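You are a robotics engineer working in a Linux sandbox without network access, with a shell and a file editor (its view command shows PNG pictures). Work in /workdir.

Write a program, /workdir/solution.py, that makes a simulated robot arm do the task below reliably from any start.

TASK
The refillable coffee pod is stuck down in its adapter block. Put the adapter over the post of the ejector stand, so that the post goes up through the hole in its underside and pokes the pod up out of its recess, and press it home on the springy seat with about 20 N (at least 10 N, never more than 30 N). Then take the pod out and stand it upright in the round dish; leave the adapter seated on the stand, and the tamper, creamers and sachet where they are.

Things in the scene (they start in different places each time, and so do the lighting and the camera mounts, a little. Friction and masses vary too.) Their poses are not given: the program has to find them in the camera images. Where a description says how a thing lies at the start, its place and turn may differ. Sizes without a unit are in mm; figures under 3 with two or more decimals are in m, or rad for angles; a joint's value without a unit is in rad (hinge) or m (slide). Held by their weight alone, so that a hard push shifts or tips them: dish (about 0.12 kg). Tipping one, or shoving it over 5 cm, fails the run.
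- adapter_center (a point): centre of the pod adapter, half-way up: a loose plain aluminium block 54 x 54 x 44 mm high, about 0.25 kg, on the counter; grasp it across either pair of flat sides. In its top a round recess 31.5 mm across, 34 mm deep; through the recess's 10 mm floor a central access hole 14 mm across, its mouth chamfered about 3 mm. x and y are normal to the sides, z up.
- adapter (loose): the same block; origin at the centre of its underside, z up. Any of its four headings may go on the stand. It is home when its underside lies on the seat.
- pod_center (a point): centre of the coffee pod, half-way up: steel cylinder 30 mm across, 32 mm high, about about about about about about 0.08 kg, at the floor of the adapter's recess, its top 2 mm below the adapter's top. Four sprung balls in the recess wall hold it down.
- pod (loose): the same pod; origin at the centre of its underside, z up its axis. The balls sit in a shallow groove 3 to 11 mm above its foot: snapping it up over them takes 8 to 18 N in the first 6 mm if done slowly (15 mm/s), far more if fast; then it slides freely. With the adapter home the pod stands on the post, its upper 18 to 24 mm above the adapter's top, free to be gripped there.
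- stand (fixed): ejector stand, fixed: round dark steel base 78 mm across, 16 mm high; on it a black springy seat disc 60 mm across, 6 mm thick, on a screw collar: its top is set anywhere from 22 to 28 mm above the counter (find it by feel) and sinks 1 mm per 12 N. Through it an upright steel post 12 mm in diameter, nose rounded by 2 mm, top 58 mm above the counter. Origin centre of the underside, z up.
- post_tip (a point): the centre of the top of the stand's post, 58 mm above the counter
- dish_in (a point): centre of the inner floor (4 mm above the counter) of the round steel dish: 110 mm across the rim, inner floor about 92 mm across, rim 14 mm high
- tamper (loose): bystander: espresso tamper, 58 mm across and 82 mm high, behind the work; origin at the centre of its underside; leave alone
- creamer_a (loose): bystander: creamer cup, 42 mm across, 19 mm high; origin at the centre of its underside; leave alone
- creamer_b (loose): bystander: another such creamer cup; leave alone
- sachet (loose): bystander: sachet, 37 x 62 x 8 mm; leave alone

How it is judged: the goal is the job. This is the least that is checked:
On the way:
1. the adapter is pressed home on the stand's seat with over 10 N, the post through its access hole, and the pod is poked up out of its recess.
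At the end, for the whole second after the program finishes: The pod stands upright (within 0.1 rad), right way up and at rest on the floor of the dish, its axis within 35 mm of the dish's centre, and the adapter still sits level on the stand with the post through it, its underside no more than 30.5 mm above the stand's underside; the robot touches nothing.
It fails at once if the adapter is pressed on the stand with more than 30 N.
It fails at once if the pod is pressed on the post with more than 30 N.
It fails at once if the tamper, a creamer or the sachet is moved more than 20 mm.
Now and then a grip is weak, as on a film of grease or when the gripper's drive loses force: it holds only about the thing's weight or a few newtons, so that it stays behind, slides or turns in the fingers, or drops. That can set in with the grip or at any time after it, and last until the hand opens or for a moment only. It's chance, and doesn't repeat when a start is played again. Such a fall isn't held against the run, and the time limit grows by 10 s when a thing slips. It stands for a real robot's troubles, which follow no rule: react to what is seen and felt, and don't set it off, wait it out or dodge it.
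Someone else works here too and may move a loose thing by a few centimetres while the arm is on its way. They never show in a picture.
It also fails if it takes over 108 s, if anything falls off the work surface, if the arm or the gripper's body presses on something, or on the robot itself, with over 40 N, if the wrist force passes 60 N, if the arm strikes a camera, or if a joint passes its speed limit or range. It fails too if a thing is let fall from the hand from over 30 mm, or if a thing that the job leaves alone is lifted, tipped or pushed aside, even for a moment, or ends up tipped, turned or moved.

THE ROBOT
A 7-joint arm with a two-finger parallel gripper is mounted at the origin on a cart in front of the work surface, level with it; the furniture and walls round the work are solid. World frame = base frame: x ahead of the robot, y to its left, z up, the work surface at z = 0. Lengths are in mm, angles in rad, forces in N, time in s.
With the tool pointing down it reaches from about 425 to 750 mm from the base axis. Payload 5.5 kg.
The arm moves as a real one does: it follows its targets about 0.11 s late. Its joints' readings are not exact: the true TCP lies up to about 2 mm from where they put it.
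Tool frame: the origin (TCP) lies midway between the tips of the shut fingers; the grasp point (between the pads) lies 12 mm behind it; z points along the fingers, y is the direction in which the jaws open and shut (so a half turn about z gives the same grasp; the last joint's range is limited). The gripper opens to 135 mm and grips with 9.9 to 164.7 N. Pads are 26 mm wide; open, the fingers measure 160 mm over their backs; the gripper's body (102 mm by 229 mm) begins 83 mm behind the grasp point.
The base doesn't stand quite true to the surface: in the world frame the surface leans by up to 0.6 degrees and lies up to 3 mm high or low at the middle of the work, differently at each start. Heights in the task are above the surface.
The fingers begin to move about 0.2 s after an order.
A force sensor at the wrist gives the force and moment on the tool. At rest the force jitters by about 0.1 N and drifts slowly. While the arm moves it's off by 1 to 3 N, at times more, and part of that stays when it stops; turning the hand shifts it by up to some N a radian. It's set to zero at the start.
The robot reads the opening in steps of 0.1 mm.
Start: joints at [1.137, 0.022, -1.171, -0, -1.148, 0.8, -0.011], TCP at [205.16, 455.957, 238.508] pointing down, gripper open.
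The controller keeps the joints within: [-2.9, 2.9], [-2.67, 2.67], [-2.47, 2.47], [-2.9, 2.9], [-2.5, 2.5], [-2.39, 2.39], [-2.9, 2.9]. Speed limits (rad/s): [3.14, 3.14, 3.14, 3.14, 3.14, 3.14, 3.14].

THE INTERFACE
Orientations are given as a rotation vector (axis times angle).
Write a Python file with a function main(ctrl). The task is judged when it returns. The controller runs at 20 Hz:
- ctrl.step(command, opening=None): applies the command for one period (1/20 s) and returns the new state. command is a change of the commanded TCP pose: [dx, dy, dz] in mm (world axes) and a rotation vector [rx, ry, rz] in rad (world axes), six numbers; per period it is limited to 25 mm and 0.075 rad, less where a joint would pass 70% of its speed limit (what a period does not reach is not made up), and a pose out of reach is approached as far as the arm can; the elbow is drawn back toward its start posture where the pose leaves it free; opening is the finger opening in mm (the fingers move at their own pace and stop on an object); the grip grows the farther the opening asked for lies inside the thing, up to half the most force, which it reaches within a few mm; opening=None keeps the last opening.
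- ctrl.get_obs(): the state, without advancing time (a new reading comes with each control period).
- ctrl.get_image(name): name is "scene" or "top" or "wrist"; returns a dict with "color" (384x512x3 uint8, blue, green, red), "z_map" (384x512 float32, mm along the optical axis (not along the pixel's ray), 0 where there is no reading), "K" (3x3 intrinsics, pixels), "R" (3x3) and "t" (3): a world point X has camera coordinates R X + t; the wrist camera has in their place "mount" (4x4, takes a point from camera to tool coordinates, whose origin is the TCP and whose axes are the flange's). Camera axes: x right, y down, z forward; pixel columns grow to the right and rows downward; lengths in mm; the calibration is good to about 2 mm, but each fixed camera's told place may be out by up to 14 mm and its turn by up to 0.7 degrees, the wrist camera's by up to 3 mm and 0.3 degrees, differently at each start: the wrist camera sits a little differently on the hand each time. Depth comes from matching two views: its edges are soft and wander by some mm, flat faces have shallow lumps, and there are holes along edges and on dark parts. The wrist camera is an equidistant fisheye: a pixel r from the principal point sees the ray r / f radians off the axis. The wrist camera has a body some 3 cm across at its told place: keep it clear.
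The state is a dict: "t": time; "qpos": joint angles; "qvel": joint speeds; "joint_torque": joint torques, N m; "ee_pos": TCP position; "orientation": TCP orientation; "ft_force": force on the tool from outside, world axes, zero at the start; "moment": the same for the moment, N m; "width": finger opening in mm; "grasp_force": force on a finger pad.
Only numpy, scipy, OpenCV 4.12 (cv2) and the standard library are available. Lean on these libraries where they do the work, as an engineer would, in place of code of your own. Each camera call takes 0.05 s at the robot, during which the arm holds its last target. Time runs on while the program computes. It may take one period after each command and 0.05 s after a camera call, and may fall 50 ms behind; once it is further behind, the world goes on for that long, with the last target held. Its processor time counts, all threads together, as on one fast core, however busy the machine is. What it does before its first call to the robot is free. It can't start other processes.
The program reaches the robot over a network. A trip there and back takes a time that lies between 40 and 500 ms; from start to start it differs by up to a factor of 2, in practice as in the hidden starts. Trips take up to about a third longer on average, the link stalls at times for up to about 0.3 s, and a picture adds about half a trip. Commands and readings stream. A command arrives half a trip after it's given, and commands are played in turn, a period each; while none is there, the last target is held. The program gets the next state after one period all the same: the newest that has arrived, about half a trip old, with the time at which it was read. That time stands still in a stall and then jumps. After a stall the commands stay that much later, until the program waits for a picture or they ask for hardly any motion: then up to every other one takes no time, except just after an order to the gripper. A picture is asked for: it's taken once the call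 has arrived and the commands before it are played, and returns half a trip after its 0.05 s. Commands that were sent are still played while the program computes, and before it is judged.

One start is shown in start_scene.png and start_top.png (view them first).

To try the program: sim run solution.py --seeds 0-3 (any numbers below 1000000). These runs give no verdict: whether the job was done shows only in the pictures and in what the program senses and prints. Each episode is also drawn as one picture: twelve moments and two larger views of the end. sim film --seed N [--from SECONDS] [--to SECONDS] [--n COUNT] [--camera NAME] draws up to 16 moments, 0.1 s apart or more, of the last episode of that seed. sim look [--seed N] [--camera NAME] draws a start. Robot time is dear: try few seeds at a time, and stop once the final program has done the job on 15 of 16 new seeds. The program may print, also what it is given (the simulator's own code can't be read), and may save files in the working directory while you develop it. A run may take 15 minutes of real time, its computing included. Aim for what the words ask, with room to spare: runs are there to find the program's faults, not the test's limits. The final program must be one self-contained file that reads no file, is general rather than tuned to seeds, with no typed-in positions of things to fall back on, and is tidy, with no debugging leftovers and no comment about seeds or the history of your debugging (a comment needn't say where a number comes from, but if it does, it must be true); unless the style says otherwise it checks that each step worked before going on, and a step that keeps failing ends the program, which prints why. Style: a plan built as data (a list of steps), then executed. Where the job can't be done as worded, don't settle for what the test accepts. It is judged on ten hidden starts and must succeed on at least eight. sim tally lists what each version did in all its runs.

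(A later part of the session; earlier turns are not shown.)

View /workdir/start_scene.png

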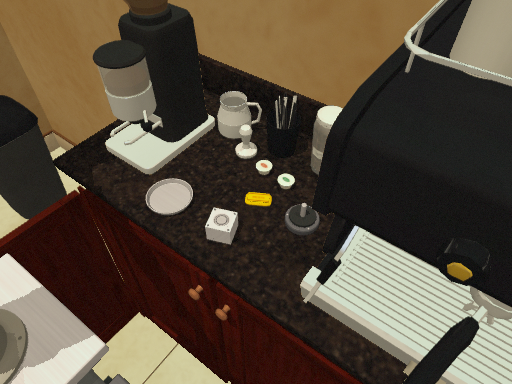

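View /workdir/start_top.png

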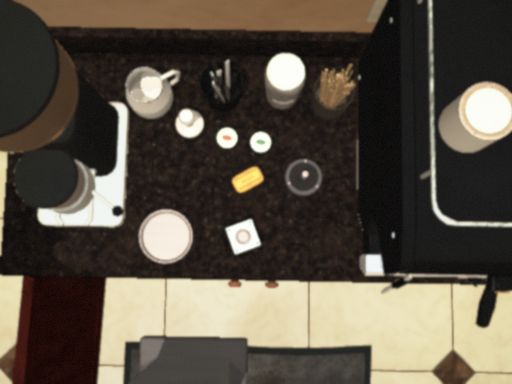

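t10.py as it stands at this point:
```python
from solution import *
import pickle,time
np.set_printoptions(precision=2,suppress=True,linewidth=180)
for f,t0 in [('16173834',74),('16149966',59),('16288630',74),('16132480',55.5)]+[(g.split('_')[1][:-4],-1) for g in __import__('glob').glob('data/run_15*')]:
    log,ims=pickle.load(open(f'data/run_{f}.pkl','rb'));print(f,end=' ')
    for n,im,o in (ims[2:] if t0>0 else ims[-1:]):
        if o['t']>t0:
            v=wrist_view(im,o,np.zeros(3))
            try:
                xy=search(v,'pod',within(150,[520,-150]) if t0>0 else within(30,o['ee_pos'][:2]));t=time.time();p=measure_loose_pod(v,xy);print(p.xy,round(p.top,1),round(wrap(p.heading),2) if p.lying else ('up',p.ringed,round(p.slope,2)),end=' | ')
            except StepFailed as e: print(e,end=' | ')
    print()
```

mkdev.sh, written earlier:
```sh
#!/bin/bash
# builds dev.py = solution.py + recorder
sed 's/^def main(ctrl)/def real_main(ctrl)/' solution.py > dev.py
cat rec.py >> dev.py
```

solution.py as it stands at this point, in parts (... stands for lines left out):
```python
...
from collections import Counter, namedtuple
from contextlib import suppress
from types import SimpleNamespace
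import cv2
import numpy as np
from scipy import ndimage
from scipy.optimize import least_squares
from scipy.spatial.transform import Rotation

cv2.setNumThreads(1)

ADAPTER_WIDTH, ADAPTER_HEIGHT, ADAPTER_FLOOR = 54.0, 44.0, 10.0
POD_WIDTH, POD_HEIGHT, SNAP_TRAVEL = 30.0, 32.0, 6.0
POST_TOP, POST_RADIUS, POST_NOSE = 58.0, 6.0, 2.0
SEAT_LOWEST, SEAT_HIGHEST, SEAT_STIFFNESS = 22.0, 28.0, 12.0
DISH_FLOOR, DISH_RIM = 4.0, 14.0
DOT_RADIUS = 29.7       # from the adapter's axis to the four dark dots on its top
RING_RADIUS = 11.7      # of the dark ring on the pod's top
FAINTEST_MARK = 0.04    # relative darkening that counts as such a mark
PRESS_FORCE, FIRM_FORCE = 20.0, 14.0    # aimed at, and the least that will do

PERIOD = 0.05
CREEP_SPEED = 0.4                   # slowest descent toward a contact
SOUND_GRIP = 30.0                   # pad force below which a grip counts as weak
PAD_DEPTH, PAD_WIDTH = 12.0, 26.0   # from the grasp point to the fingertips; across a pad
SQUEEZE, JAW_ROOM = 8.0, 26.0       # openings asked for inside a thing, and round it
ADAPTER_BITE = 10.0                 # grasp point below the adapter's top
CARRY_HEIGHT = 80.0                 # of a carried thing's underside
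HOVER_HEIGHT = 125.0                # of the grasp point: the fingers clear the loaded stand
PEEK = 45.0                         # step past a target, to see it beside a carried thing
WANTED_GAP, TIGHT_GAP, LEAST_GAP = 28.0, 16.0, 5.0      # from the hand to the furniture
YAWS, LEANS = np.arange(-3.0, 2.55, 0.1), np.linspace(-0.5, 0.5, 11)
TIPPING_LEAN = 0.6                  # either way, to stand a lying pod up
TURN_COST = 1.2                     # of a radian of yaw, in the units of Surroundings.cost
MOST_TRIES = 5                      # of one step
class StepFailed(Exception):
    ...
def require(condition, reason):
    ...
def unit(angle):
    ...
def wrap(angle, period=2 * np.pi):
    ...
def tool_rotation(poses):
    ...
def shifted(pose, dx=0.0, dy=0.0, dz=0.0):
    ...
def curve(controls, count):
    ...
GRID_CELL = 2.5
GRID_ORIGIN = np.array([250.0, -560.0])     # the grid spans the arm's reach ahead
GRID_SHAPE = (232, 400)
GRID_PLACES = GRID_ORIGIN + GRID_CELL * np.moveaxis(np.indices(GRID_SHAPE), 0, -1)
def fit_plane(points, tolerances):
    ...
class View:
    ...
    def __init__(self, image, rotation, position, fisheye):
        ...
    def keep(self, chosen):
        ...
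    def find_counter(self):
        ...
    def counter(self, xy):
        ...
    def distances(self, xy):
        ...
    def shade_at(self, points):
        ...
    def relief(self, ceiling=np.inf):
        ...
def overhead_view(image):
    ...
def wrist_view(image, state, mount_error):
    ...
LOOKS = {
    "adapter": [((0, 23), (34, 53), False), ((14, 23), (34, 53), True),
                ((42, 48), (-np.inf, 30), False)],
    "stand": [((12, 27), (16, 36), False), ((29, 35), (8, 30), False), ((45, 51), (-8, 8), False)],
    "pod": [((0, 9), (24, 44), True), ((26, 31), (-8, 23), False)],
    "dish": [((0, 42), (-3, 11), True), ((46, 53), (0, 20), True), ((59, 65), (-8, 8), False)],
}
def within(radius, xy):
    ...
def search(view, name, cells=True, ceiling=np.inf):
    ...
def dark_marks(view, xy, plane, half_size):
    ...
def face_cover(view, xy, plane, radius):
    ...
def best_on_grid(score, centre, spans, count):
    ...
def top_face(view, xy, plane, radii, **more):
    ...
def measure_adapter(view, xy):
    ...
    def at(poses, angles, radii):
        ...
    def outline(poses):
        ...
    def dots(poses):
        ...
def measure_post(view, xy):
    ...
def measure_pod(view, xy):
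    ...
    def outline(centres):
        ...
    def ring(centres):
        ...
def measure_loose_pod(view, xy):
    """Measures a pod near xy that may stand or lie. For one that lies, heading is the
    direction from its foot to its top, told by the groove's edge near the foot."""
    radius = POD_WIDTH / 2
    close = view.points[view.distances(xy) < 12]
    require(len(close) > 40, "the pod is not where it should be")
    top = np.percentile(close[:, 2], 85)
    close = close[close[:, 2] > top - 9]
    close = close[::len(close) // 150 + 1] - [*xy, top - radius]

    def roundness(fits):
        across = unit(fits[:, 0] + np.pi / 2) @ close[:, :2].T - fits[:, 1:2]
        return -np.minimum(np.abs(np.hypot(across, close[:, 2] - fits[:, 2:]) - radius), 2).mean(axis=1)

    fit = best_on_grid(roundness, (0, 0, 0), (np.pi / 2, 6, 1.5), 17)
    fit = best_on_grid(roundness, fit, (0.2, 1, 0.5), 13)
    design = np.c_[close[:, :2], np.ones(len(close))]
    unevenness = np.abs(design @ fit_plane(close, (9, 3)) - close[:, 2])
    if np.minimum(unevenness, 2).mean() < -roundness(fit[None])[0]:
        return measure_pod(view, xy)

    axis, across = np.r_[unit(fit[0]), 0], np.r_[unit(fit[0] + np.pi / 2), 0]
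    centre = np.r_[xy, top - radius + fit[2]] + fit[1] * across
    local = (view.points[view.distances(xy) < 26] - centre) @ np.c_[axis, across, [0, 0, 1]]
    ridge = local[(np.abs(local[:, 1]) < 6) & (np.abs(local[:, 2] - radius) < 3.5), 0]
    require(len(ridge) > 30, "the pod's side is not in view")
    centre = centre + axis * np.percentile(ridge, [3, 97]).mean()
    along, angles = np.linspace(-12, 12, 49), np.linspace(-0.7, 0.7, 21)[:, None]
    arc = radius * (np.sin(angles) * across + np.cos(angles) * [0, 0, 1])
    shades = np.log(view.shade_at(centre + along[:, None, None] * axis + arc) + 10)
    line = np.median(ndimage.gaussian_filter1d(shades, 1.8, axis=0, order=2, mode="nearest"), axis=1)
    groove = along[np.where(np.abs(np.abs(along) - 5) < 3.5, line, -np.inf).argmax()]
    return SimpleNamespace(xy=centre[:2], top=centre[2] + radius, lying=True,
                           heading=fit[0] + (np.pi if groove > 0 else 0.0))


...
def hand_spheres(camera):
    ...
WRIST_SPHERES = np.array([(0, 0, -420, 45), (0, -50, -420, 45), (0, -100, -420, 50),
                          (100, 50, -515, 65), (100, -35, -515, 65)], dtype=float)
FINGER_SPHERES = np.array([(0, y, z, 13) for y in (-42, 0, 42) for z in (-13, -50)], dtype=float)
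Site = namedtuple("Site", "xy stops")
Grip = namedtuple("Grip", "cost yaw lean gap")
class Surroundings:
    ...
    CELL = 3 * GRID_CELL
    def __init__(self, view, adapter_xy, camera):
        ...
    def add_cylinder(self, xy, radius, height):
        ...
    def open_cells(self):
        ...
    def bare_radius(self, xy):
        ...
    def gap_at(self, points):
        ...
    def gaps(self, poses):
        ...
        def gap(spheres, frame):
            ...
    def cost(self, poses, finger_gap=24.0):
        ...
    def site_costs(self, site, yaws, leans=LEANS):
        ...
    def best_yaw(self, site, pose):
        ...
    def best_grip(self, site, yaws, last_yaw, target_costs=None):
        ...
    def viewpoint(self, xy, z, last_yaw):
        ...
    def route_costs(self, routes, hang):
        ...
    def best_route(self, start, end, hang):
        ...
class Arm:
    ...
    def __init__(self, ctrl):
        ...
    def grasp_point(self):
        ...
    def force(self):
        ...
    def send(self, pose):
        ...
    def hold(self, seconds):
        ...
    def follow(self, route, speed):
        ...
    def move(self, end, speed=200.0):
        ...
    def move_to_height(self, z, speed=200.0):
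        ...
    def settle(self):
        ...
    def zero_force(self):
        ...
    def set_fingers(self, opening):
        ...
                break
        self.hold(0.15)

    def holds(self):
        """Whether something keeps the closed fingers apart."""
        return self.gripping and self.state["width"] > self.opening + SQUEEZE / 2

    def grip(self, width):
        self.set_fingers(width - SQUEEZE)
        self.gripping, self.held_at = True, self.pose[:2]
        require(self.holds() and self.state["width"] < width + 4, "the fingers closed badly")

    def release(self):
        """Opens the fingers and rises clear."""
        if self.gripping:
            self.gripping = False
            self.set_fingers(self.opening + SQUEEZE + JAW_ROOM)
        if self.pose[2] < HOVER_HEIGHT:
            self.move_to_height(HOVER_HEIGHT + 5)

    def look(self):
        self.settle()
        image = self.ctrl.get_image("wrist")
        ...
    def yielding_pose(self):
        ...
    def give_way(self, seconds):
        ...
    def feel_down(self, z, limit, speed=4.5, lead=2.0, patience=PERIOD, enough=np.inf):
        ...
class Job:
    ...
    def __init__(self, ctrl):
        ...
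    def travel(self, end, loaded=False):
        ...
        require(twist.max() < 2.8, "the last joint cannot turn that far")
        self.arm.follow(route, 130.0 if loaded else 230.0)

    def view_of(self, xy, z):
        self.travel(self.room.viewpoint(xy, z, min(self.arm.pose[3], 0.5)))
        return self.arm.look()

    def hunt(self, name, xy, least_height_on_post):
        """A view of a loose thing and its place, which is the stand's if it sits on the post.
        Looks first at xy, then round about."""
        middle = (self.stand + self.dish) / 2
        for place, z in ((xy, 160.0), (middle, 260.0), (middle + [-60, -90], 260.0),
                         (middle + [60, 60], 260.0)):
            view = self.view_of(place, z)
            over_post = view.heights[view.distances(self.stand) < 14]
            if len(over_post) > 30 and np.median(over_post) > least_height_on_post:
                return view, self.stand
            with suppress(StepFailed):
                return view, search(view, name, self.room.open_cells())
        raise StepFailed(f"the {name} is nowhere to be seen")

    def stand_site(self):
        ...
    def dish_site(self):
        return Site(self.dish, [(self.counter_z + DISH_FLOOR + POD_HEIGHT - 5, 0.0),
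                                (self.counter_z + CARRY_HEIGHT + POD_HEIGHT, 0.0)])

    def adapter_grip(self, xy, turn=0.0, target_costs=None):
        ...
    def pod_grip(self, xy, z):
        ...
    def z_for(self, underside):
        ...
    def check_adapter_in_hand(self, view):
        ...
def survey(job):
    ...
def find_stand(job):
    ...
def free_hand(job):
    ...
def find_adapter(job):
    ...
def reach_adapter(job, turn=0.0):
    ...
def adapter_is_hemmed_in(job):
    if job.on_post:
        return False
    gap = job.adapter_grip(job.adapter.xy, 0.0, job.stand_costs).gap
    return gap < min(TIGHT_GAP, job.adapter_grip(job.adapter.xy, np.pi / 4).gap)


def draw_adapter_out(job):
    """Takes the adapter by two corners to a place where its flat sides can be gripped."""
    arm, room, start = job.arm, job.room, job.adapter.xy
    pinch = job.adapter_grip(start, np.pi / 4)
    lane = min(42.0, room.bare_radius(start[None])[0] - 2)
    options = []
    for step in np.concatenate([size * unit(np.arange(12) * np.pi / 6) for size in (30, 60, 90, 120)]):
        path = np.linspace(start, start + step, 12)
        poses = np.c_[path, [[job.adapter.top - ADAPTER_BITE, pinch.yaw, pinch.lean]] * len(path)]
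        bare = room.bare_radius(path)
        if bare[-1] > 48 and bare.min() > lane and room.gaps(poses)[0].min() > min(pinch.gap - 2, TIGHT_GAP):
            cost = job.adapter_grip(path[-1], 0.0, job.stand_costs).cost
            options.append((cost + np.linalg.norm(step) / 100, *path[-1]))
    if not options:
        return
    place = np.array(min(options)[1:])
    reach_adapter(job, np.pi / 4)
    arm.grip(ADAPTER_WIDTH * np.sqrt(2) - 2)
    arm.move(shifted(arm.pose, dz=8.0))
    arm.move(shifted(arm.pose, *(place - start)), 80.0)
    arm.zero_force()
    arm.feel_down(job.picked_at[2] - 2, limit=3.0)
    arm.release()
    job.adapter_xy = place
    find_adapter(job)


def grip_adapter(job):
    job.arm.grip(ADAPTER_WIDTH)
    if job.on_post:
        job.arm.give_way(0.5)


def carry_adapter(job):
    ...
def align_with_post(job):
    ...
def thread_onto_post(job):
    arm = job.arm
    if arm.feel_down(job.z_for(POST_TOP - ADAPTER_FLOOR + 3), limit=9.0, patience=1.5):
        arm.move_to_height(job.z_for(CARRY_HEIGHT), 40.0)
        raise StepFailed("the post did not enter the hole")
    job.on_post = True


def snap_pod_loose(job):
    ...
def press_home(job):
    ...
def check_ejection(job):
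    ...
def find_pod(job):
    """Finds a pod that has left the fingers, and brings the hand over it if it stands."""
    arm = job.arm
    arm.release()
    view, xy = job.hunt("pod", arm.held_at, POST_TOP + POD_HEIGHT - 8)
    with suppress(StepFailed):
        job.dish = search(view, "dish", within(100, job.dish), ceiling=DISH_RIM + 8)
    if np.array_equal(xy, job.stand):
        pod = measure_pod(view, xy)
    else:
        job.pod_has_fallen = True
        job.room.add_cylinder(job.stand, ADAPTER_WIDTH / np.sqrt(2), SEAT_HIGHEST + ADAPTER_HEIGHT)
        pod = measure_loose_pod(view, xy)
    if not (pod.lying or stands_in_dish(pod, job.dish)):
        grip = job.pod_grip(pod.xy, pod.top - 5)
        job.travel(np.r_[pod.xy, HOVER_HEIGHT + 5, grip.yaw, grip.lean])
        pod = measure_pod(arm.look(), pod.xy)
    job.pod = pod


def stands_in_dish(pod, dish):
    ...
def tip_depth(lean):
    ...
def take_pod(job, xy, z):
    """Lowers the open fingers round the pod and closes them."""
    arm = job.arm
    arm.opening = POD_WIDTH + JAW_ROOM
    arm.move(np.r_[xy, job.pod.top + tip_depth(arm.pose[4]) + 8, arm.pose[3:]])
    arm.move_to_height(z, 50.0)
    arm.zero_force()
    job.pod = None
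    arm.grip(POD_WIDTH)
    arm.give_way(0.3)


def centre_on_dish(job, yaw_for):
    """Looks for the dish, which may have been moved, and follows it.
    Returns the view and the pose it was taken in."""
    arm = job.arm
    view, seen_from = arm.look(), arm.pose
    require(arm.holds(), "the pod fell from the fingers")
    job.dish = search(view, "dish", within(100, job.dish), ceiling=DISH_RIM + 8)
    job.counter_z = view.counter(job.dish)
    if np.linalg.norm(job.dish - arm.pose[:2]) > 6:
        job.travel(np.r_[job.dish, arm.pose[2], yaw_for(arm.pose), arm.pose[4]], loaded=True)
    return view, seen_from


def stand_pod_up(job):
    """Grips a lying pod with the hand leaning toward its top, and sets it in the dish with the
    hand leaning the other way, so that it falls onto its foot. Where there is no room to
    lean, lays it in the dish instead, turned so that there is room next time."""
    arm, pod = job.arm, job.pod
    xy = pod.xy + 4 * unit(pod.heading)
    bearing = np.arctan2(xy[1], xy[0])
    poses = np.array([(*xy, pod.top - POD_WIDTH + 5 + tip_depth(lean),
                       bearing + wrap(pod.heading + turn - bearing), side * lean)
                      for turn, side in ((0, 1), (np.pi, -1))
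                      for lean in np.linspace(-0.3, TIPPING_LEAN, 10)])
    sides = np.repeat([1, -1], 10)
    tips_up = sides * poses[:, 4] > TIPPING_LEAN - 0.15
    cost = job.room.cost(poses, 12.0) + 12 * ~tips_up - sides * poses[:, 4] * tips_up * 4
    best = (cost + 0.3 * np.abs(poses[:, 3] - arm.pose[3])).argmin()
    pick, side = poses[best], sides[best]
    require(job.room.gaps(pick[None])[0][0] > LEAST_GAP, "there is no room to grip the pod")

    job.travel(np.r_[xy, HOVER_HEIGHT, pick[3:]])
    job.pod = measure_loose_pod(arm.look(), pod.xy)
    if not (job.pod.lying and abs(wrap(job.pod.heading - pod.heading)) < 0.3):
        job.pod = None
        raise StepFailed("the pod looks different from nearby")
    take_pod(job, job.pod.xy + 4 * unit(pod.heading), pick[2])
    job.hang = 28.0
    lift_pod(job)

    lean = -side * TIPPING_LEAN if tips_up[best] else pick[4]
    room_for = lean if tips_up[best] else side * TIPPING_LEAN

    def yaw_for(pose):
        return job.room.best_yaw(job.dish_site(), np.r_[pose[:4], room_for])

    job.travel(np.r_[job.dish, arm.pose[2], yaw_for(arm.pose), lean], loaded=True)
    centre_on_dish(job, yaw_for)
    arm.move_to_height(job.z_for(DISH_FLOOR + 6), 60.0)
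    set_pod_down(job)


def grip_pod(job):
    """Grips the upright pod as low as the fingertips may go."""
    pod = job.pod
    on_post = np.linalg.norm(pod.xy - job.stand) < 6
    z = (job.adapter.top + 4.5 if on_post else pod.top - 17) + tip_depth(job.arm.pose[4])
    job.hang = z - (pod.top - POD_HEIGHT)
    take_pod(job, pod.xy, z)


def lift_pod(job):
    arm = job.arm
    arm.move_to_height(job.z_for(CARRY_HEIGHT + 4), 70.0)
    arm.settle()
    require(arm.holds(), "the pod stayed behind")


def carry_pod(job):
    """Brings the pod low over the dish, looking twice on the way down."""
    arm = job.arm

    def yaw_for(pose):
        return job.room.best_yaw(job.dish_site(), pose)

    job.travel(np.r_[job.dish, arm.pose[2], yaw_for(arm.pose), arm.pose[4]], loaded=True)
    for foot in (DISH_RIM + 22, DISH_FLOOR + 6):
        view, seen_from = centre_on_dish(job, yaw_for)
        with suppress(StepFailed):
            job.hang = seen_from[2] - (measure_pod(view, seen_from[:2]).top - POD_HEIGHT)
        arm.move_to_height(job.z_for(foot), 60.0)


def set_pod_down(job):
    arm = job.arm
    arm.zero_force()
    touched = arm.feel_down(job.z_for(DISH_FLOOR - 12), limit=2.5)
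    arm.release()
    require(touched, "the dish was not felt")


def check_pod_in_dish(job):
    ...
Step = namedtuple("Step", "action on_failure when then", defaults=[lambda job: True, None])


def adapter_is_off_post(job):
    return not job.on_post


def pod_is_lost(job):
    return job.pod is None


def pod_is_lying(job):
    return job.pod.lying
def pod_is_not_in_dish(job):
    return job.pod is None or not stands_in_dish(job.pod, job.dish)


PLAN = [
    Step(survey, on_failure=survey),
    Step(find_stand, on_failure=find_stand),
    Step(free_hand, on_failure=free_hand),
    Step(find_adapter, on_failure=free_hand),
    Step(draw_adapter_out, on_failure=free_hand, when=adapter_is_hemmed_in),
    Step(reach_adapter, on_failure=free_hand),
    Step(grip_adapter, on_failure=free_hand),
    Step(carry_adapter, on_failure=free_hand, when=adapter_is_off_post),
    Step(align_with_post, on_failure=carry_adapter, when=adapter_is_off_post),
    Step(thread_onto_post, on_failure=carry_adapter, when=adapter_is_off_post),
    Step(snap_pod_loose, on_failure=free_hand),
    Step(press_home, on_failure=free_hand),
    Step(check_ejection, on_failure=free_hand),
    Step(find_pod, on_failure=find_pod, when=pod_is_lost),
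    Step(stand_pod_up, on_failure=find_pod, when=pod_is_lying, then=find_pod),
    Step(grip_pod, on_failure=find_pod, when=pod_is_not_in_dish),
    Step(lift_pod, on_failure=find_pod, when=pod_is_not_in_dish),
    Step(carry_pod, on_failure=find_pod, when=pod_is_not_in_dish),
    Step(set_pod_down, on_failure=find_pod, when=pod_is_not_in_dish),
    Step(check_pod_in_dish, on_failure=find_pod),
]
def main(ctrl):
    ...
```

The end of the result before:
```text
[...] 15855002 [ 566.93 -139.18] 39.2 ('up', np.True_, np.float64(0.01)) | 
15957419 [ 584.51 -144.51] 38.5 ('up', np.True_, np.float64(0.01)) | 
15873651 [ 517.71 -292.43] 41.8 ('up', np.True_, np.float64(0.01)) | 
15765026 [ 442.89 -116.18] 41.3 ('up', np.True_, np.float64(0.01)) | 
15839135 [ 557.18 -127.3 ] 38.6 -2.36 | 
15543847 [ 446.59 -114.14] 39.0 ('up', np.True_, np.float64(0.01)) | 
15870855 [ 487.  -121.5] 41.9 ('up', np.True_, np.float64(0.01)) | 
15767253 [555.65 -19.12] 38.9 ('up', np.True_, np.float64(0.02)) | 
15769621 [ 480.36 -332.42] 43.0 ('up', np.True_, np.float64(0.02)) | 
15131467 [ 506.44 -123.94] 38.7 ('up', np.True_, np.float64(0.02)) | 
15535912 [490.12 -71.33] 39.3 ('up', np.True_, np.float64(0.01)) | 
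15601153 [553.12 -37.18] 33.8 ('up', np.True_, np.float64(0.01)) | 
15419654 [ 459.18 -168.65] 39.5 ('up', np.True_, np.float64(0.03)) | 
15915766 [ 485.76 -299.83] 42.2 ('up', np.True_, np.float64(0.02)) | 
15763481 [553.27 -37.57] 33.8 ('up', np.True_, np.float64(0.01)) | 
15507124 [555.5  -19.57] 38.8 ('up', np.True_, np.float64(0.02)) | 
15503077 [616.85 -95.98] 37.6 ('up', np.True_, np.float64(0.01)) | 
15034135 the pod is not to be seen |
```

```bash
cd /workdir; python3 - <<'E'
s=open('solution.py').read()
def between(a,b,new):
    global s
    i=s.index(a);j=s.index(b,i);s=s[:i]+new+s[j:]
def rep(a,b):
    global s
    assert a in s,a
    s=s.replace(a,b)
rep('''    close = close[close[:, 2] > top - 9]
''','''    for _ in range(2):
        xy = view.points[(view.distances(xy) < 21) & (np.abs(view.points[:, 2] - top) < 4), :2].mean(axis=0)
    close = view.points[(view.distances(xy) < 12) & (np.abs(view.points[:, 2] - top) < 9)]
''')
between('    def grip(self','    def release(','''    def grip(self, width):
        """Closes on a thing of the given width, and opens again if the grip is not sound."""
        self.set_fingers(width - SQUEEZE)
        self.gripping, self.held_at = True, self.pose[:2]
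        self.give_way(0.3)
        sound = self.holds() and self.state["width"] < width + 4
        if not (sound and self.state["grasp_force"] > SOUND_GRIP):
            self.release()
            raise StepFailed("the grip is weak" if sound else "the fingers closed badly")

''')
rep('''    arm.grip(POD_WIDTH)
    arm.give_way(0.3)
''','''    arm.grip(POD_WIDTH)
''')
rep('''    if job.on_post:
        job.arm.give_way(0.5)
''','')
rep('''    job.on_post = True
''','''    job.on_post, job.adapter_xy = True, job.stand
''')
rep('''            view = self.view_of(place, z)
''','''            view = self.view_of(place, z)
            with suppress(StepFailed):
                self.find_dish(view)
''')
rep('''    with suppress(StepFailed):
        job.dish = search(view, "dish", within(100, job.dish), ceiling=DISH_RIM + 8)
''','')
rep('    job.dish = search(view, "dish", within(100, job.dish), ceiling=DISH_RIM + 8)\n','    job.find_dish(view)\n')
rep('''    def hunt(self''','''    def find_dish(self, view):
        self.dish = search(view, "dish", within(100, self.dish), ceiling=DISH_RIM + 8)

    def hunt(self''')
rep('''                                (self.counter_z + CARRY_HEIGHT + POD_HEIGHT, 0.0)])''','''                                (self.counter_z + CARRY_HEIGHT + POD_HEIGHT, 0.0),
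                                (self.counter_z + CARRY_HEIGHT + POD_HEIGHT, PEEK)])''')
rep('''        bare = room.bare_radius(path)
''','''        bare = np.minimum(room.bare_radius(path), np.linalg.norm(path - job.dish, axis=1) - DISH_RADIUS)
''')
rep('''    lane = min(42.0, room.bare_radius(start[None])[0] - 2)
''','')
rep('bare.min() > lane and','bare.min() > min(42, bare[0] - 2) and')
rep('DISH_FLOOR, DISH_RIM = 4.0, 14.0','DISH_FLOOR, DISH_RIM, DISH_RADIUS = 4.0, 14.0, 55.0')
between('def centre_on_dish(','def stand_pod_up','''def bring_over_dish(job, lean, room_for):
    """Carries the pod over the dish, which is looked for first as it may have been moved.
    The hand ends with the given lean, turned so that there is room for the lean room_for."""
    arm = job.arm
    for past in (PEEK, 0.0):
        yaw = job.room.best_yaw(job.dish_site(), np.r_[arm.pose[:4], room_for])
        job.travel(np.r_[job.dish + past * unit(yaw), arm.pose[2], yaw, lean], loaded=True)
        if past:
            view = arm.look()
            require(arm.holds(), "the pod fell from the fingers")
            job.find_dish(view)
            job.counter_z = view.counter(job.dish)


''')
between('    room_for = lean if','def grip_pod','''    bring_over_dish(job, lean, lean if tips_up[best] else side * TIPPING_LEAN)
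    arm.move_to_height(job.z_for(DISH_FLOOR + 6), 60.0)
    set_pod_down(job)


''')
between('def carry_pod(','def set_pod_down','''def carry_pod(job):
    bring_over_dish(job, job.arm.pose[4], job.arm.pose[4])


def lower_pod(job):
    """Brings the pod just above the dish's floor, checking on the way how it hangs."""
    arm = job.arm
    arm.move_to_height(job.z_for(DISH_RIM + 22), 80.0)
    view = arm.look()
    require(arm.holds(), "the pod fell from the fingers")
    with suppress(StepFailed):
        job.find_dish(view)
    require(np.linalg.norm(job.dish - arm.pose[:2]) < 15, "the dish has been moved")
    with suppress(StepFailed):
        job.hang = arm.pose[2] - (measure_pod(view, arm.pose[:2]).top - POD_HEIGHT)
    arm.move_to_height(job.z_for(DISH_FLOOR + 5), 60.0)


''')
between('def pod_is_lost(','PLAN = [','''def pod_is_in_hand(job):
    return job.arm.gripping


def pod_is_lost(job):
    return job.pod is None and not job.arm.holds()


def pod_is_lying(job):
    return job.pod is not None and job.pod.lying


def pod_stands_elsewhere(job):
    return job.pod is not None and not stands_in_dish(job.pod, job.dish)


''')
between('    Step(grip_pod','    Step(check_pod_in','''    Step(grip_pod, on_failure=find_pod, when=pod_stands_elsewhere),
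    Step(lift_pod, on_failure=find_pod, when=pod_is_in_hand),
    Step(carry_pod, on_failure=find_pod, when=pod_is_in_hand),
    Step(lower_pod, on_failure=find_pod, when=pod_is_in_hand),
    Step(set_pod_down, on_failure=find_pod, when=pod_is_in_hand),
''')
open('solution.py','w').write(s)
E
python3 t10.py | cut -c1-420 | head -12; sed -i "s/^KINDS=.*/KINDS=('pod',)/" inj.py; ./mkdev.sh; cat dev.py inj.py > devinj.py; sim run devinj.py --seeds 25-28 > o.txt; awk '/^seed|peaks/{print;p=0} /check_ejection|Traceback/{p=1} p' o.txt | cut -c1-170
```

```text
16173834 [ 428.68 -217.18] 31.6 -2.59 | [ 429.23 -216.55] 31.3 -2.49 | [ 429.1  -216.63] 31.3 -2.59 | [ 427.52 -215.65] 32.3 -2.49 | [ 429.82 -217.24] 31.3 -2.52 | [ 429.35 -217.23] 31.5 -2.52 | [ 427.51 -216.44] 32.0 -2.52 | [ 429.21 -216.54] 31.5 -2.49 | [ 429.33 -216.85] 31.4 -2.55 | [ 427.3  -216.11] 32.1 -2.49 | [ 429.55 -216.47] 31.2 -2.52 | [ 429.62 -216.84] 31.2 -2.59 | [ 427.26 -216.29] 32.1 -2.52 | 
16149966 [ 492.5  -166.89] 28.6 2.88 | [ 492.88 -166.01] 28.3 2.88 | [ 492.63 -166.33] 28.3 2.78 | [ 491.29 -164.49] 28.4 2.75 | [ 493.05 -166.27] 28.2 2.85 | [ 492.42 -166.56] 28.3 2.82 | [ 491.65 -164.7 ] 28.2 2.72 | [ 492.41 -166.74] 28.4 2.82 | [ 492.22 -167.29] 28.5 2.82 | [ 492.39 -166.48] 28.2 2.75 | [ 492.53 -166.44] 28.3 2.82 | [ 491.48 -164.64] 28.2 2.68 | 
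16288630 [ 491.69 -271.71] 31.2 1.83 | [ 486.71 -273.58] 29.1 1.77 | [ 486.22 -273.79] 29.3 1.87 | [ 486.09 -273.72] 29.3 1.73 | [ 486.48 -273.7 ] 29.4 1.83 | [ 488.77 -274.75] 29.7 1.86 | [ 486.91 -273.93] 29.2 1.83 | [ 486.24 -273.95] 29.1 1.87 | [ 486.94 -274.06] 29.4 1.83 | [ 486.55 -273.68] 29.5 1.9 | 
16132480 the pod is not to be seen | [603.39 -93.46] 38.7 ('up', np.True_, np.float64(0.04)) | [603.58 -93.35] 38.6 ('up', np.True_, np.float64(0.05)) | [603.41 -93.63] 38.8 ('up', np.True_, np.float64(0.04)) | [603.5 -93.5] 38.8 ('up', np.True_, np.float64(0.06)) | [603.41 -93.54] 38.8 ('up', np.True_, np.float64(0.02)) | [603.59 -93.46] 38.6 ('up', np.True_, np.float64(0.03)) | [603.55 -93.59] 38.7 ('up', np.True_,
15855002 [ 566.98 -139.09] 39.2 ('up', np.True_, np.float64(0.01)) | 
15957419 [ 584.73 -144.29] 38.5 ('up', np.True_, np.float64(0.01)) | 
15873651 [ 517.78 -292.57] 41.8 ('up', np.True_, np.float64(0.01)) | 
15765026 [ 442.91 -116.14] 41.3 ('up', np.True_, np.float64(0.01)) | 
15839135 [ 559.29 -129.39] 37.9 ('up', np.True_, np.float64(0.01)) | 
15543847 [ 446.81 -114.33] 39.0 ('up', np.True_, np.float64(0.01)) | 
15870855 [ 486.97 -121.6 ] 41.9 ('up', np.True_, np.float64(0.01)) | 
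15767253 [555.55 -19.16] 38.9 ('up', np.True_, np.float64(0.02)) | 
seed 25: ran (56.11 s, 0.72 s of it while the program computed)
  peaks (forces smoothed over 0.04 s; joint_speed as a share of its limit): {'wrist_N': 18.89, 'joint_speed': 0.38}
     37.4 s  check_ejection
            go [ 444.45 -342.68  130.      2.1     0.5 ] gap 34 fing 16 r 386-399 tw 2.5 zmax 140 lean 0.48..0.50
     40.7 s  grip_pod
     43.3 s  lift_pod
     44.3 s  carry_pod
    INJECT pod 5
            go [474.78 -80.66 118.97   2.1    0.5 ] gap 26 fing 16 r 378-393 tw 2.5 zmax 121 lean 0.50..0.50
    carry_pod failed: the pod fell from the fingers
     48.5 s  find_pod
            go [ 430.18 -221.14  160.      0.8     0.  ] gap 34 fing 92 r 386-486 tw 1.8 zmax 160 lean 0.00..0.50
            go [ 503.99 -208.51  260.      0.6     0.  ] gap 63 fing 126 r 484-545 tw 1.3 zmax 260 lean 0.00..0.00
     54.6 s  stand_pod_up
    stand_pod_up failed: there is no room to grip the pod
     54.6 s  stand_pod_up
    stand_pod_up failed: there is no room to grip the pod
     54.6 s  stand_pod_up
    stand_pod_up failed: there is no room to grip the pod
     54.6 s  stand_pod_up
    stand_pod_up failed: there is no room to grip the pod
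     54.6 s  stand_pod_up
    stand_pod_up failed: there is no room to grip the pod
    giving up: stand_pod_up has been tried 5 times
    end namespace(xy=array([491.42,  90.82]), top=np.float64(29.383951644874607), lying=True, heading=np.float64(-0.4593657483653908)) [ 496.67 -116.88] [ 0.   -1.39  0. 
    data/run_16602297.pkl
seed 26: ran (77.96 s, 1.12 s of it while the program computed)
  peaks (forces smoothed over 0.04 s; joint_speed as a share of its limit): {'wrist_N': 21.61, 'joint_speed': 0.49}
     31.3 s  check_ejection
            go [ 444.08 -136.82  130.      1.9     0.4 ] gap 100 fing 71 r 393-494 tw 1.8 zmax 130 lean 0.00..0.40
     36.0 s  grip_pod
     38.7 s  lift_pod
     39.7 s  carry_pod
    INJECT pod 12
            go [ 585.45 -274.92  110.22    1.9     0.4 ] gap 51 fing 51 r 390-548 tw 2.1 zmax 112 lean 0.40..0.40
    carry_pod failed: the pod fell from the fingers
     42.6 s  find_pod
            go [ 531.15 -225.41  160.      0.8     0.  ] gap 51 fing 85 r 548-603 tw 2.1 zmax 160 lean 0.00..0.40
     46.5 s  stand_pod_up
            go [ 515.84 -226.82  125.      0.66    0.3 ] gap 56 fing 53 r 577-630 tw 1.2 zmax 160 lean 0.00..0.30
    stand_pod_up failed: the pod looks different from nearby
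     48.5 s  find_pod
            go [ 531.15 -225.41  160.      0.8     0.  ] gap 56 fing 53 r 577-630 tw 1.2 zmax 160 lean 0.00..0.30
     50.4 s  stand_pod_up
            go [ 522.76 -221.67  125.      0.56    0.5 ] gap 32 fing 54 r 577-699 tw 1.2 zmax 160 lean 0.00..0.50
            go [ 607.65 -358.1   110.32   -1.4    -0.6 ] gap 20 fing 9 r 577-715 tw 1.2 zmax 112 lean -0.60..0.50
            go [ 595.71 -320.    110.32   -1.5    -0.6 ] gap 19 fing 9 r 437-586 tw 1.4 zmax 111 lean -0.61..-0.59
            feel True under 3.7 fz 3.3 lat 1.2 [0. 0.]
     71.6 s  find_pod
            go [ 616.41 -208.54  160.      0.6     0.  ] gap 29 fing 51 r 524-651 tw 1.4 zmax 160 lean -0.60..0.00
     75.8 s  check_pod_in_dish
    done: the pod stands in the dish and the adapter sits on the stand
    end None [ 598.75 -315.  ] [0.  0.2 0. ]
    data/run_16622422.pkl
seed 27: stopped at 108.01 s: out of time (108.01 s, 1.27 s of it while the program computed)
  peaks (forces smoothed over 0.04 s; joint_speed as a share of its limit): {'wrist_N': 36.41, 'joint_speed': 0.43}; upsets: ['dish was moved 32 mm at 3.7 s']
     48.6 s  check_ejection
            go [643.37  -8.14 130.    -1.     0.2 ] gap 22 fing 42 r 676-695 tw 0.9 zmax 147 lean 0.19..0.21
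     52.2 s  grip_pod
     54.9 s  lift_pod
     56.3 s  carry_pod
    INJECT pod 17
            go [ 506.19 -105.99  116.03   -1.      0.2 ] gap 25 fing 41 r 577-689 tw 0.9 zmax 117 lean 0.19..0.20
    carry_pod failed: the pod fell from the fingers
     58.7 s  find_pod
            go [ 528.28 -138.47  160.     -1.      0.  ] gap 84 fing 72 r 546-577 tw 0.7 zmax 160 lean 0.00..0.20
     61.7 s  stand_pod_up
            go [463.37 -48.08 125.    -0.85   0.3 ] gap 65 fing 67 r 546-560 tw 0.7 zmax 160 lean 0.00..0.30
    stand_pod_up failed: there is no room for the hand
     69.6 s  lift_pod
     70.0 s  carry_pod
            go [ 513.35 -109.4   116.17   -1.      0.3 ] gap 42 fing 65 r 488-616 tw 0.7 zmax 118 lean 0.30..0.30
            go [488.46 -70.96 116.17  -1.     0.3 ] gap 42 fing 59 r 580-630 tw 0.7 zmax 120 lean 0.28..0.31
     73.4 s  lower_pod
     75.6 s  set_pod_down
            feel True under -5.1 fz 6.2 lat 1.1 [0. 0.]
     84.0 s  check_pod_in_dish
    check_pod_in_dish failed: the pod does not stand in the dish
     84.9 s  find_pod
            go [ 510.3  -104.16  160.     -1.      0.  ] gap 79 fing 91 r 521-580 tw 0.8 zmax 160 lean 0.00..0.30
     86.6 s  stand_pod_up
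            go [489.35 -70.98 125.    -1.02   0.3 ] gap 76 fing 87 r 521-580 tw 0.8 zmax 160 lean 0.00..0.30
    stand_pod_up failed: there is no room for the hand
     93.3 s  lift_pod
     93.7 s  carry_pod
            go [ 510.41 -112.6   114.79   -1.1     0.3 ] gap 31 fing 62 r 504-606 tw 0.8 zmax 118 lean 0.30..0.30
            go [488.75 -71.25 114.79  -1.1    0.3 ] gap 31 fing 53 r 572-622 tw 0.8 zmax 117 lean 0.29..0.30
     97.2 s  lower_pod
     99.4 s  set_pod_down
            feel True under -5.3 fz 11.7 lat 1.3 [0. 0.]
    107.5 s  check_pod_in_dish
seed 28: stopped at 108.01 s: out of time (108.01 s, 1.31 s of it while the program computed)
  peaks (forces smoothed over 0.04 s; joint_speed as a share of its limit): {'wrist_N': 24.59, 'joint_speed': 0.58}
     42.9 s  check_ejection
            go [ 629.04 -320.48  130.      2.1     0.4 ] gap 8 fing 31 r 539-607 tw 2.4 zmax 148 lean 0.40..0.50
     47.1 s  grip_pod
     49.9 s  lift_pod
     51.1 s  carry_pod
    INJECT pod 13
            go [458.41 -42.6  114.39  -1.1    0.4 ] gap 12 fing 36 r 560-665 tw 2.4 zmax 116 lean 0.40..0.40
    carry_pod failed: the pod fell from the fingers
     56.6 s  find_pod
            go [ 614.47 -204.93  160.     -0.2     0.  ] gap 65 fing 71 r 562-648 tw 0.8 zmax 160 lean 0.00..0.40
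     61.0 s  stand_pod_up
            go [ 537.19 -222.69  125.     -1.05   -0.3 ] gap 63 fing 81 r 491-648 tw 0.8 zmax 160 lean -0.30..0.00
    stand_pod_up failed: the pod looks different from nearby
     63.8 s  find_pod
            go [ 614.47 -204.93  160.     -0.2     0.  ] gap 63 fing 81 r 491-648 tw 0.8 zmax 160 lean -0.30..0.00
     66.5 s  stand_pod_up
            go [ 537.02 -221.45  125.     -1.05   -0.3 ] gap 63 fing 81 r 491-648 tw 0.8 zmax 160 lean -0.30..0.00
            go [462.56 -38.62 114.44  -1.    -0.3 ] gap 13 fing 54 r 402-492 tw 1.2 zmax 115 lean -0.31..-0.30
    stand_pod_up failed: there is no room for the hand
     76.9 s  lift_pod
     77.3 s  carry_pod
            go [470.47  30.25 112.63   0.9   -0.3 ] gap 13 fing 24 r 401-427 tw 1.2 zmax 115 lean -0.31..-0.30
            go [442.22  -4.17 112.63   0.9   -0.3 ] gap 40 fing 24 r 380-401 tw 1.2 zmax 113 lean -0.30..-0.30
     82.3 s  lower_pod
     84.4 s  set_pod_down
            feel True under -4.8 fz 3.6 lat 1.0 [0. 0.]
     95.2 s  check_pod_in_dish
    check_pod_in_dish failed: the pod does not stand in the dish
     96.4 s  find_pod
            go [497.32 -74.14 160.     0.2    0.  ] gap 56 fing 64 r 380-503 tw 1.2 zmax 160 lean -0.30..0.00
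     99.0 s  stand_pod_up
            go [439.94  -4.01 125.     0.85  -0.3 ] gap 56 fing 64 r 373-503 tw 1.1 zmax 160 lean -0.30..0.00
            go [467.97 -37.75 112.61  -0.9   -0.3 ] gap 11 fing 50 r 374-409 tw 1.1 zmax 120 lean -0.31..-0.29
seed 25 drawn, picture: /workdir/pics/film_49_25.png
seed 26 drawn, picture: /workdir/pics/film_49_26.png
seed 27 drawn, picture: /workdir/pics/film_49_27.png
seed 28 drawn, picture: /workdir/pics/film_49_28.png
```

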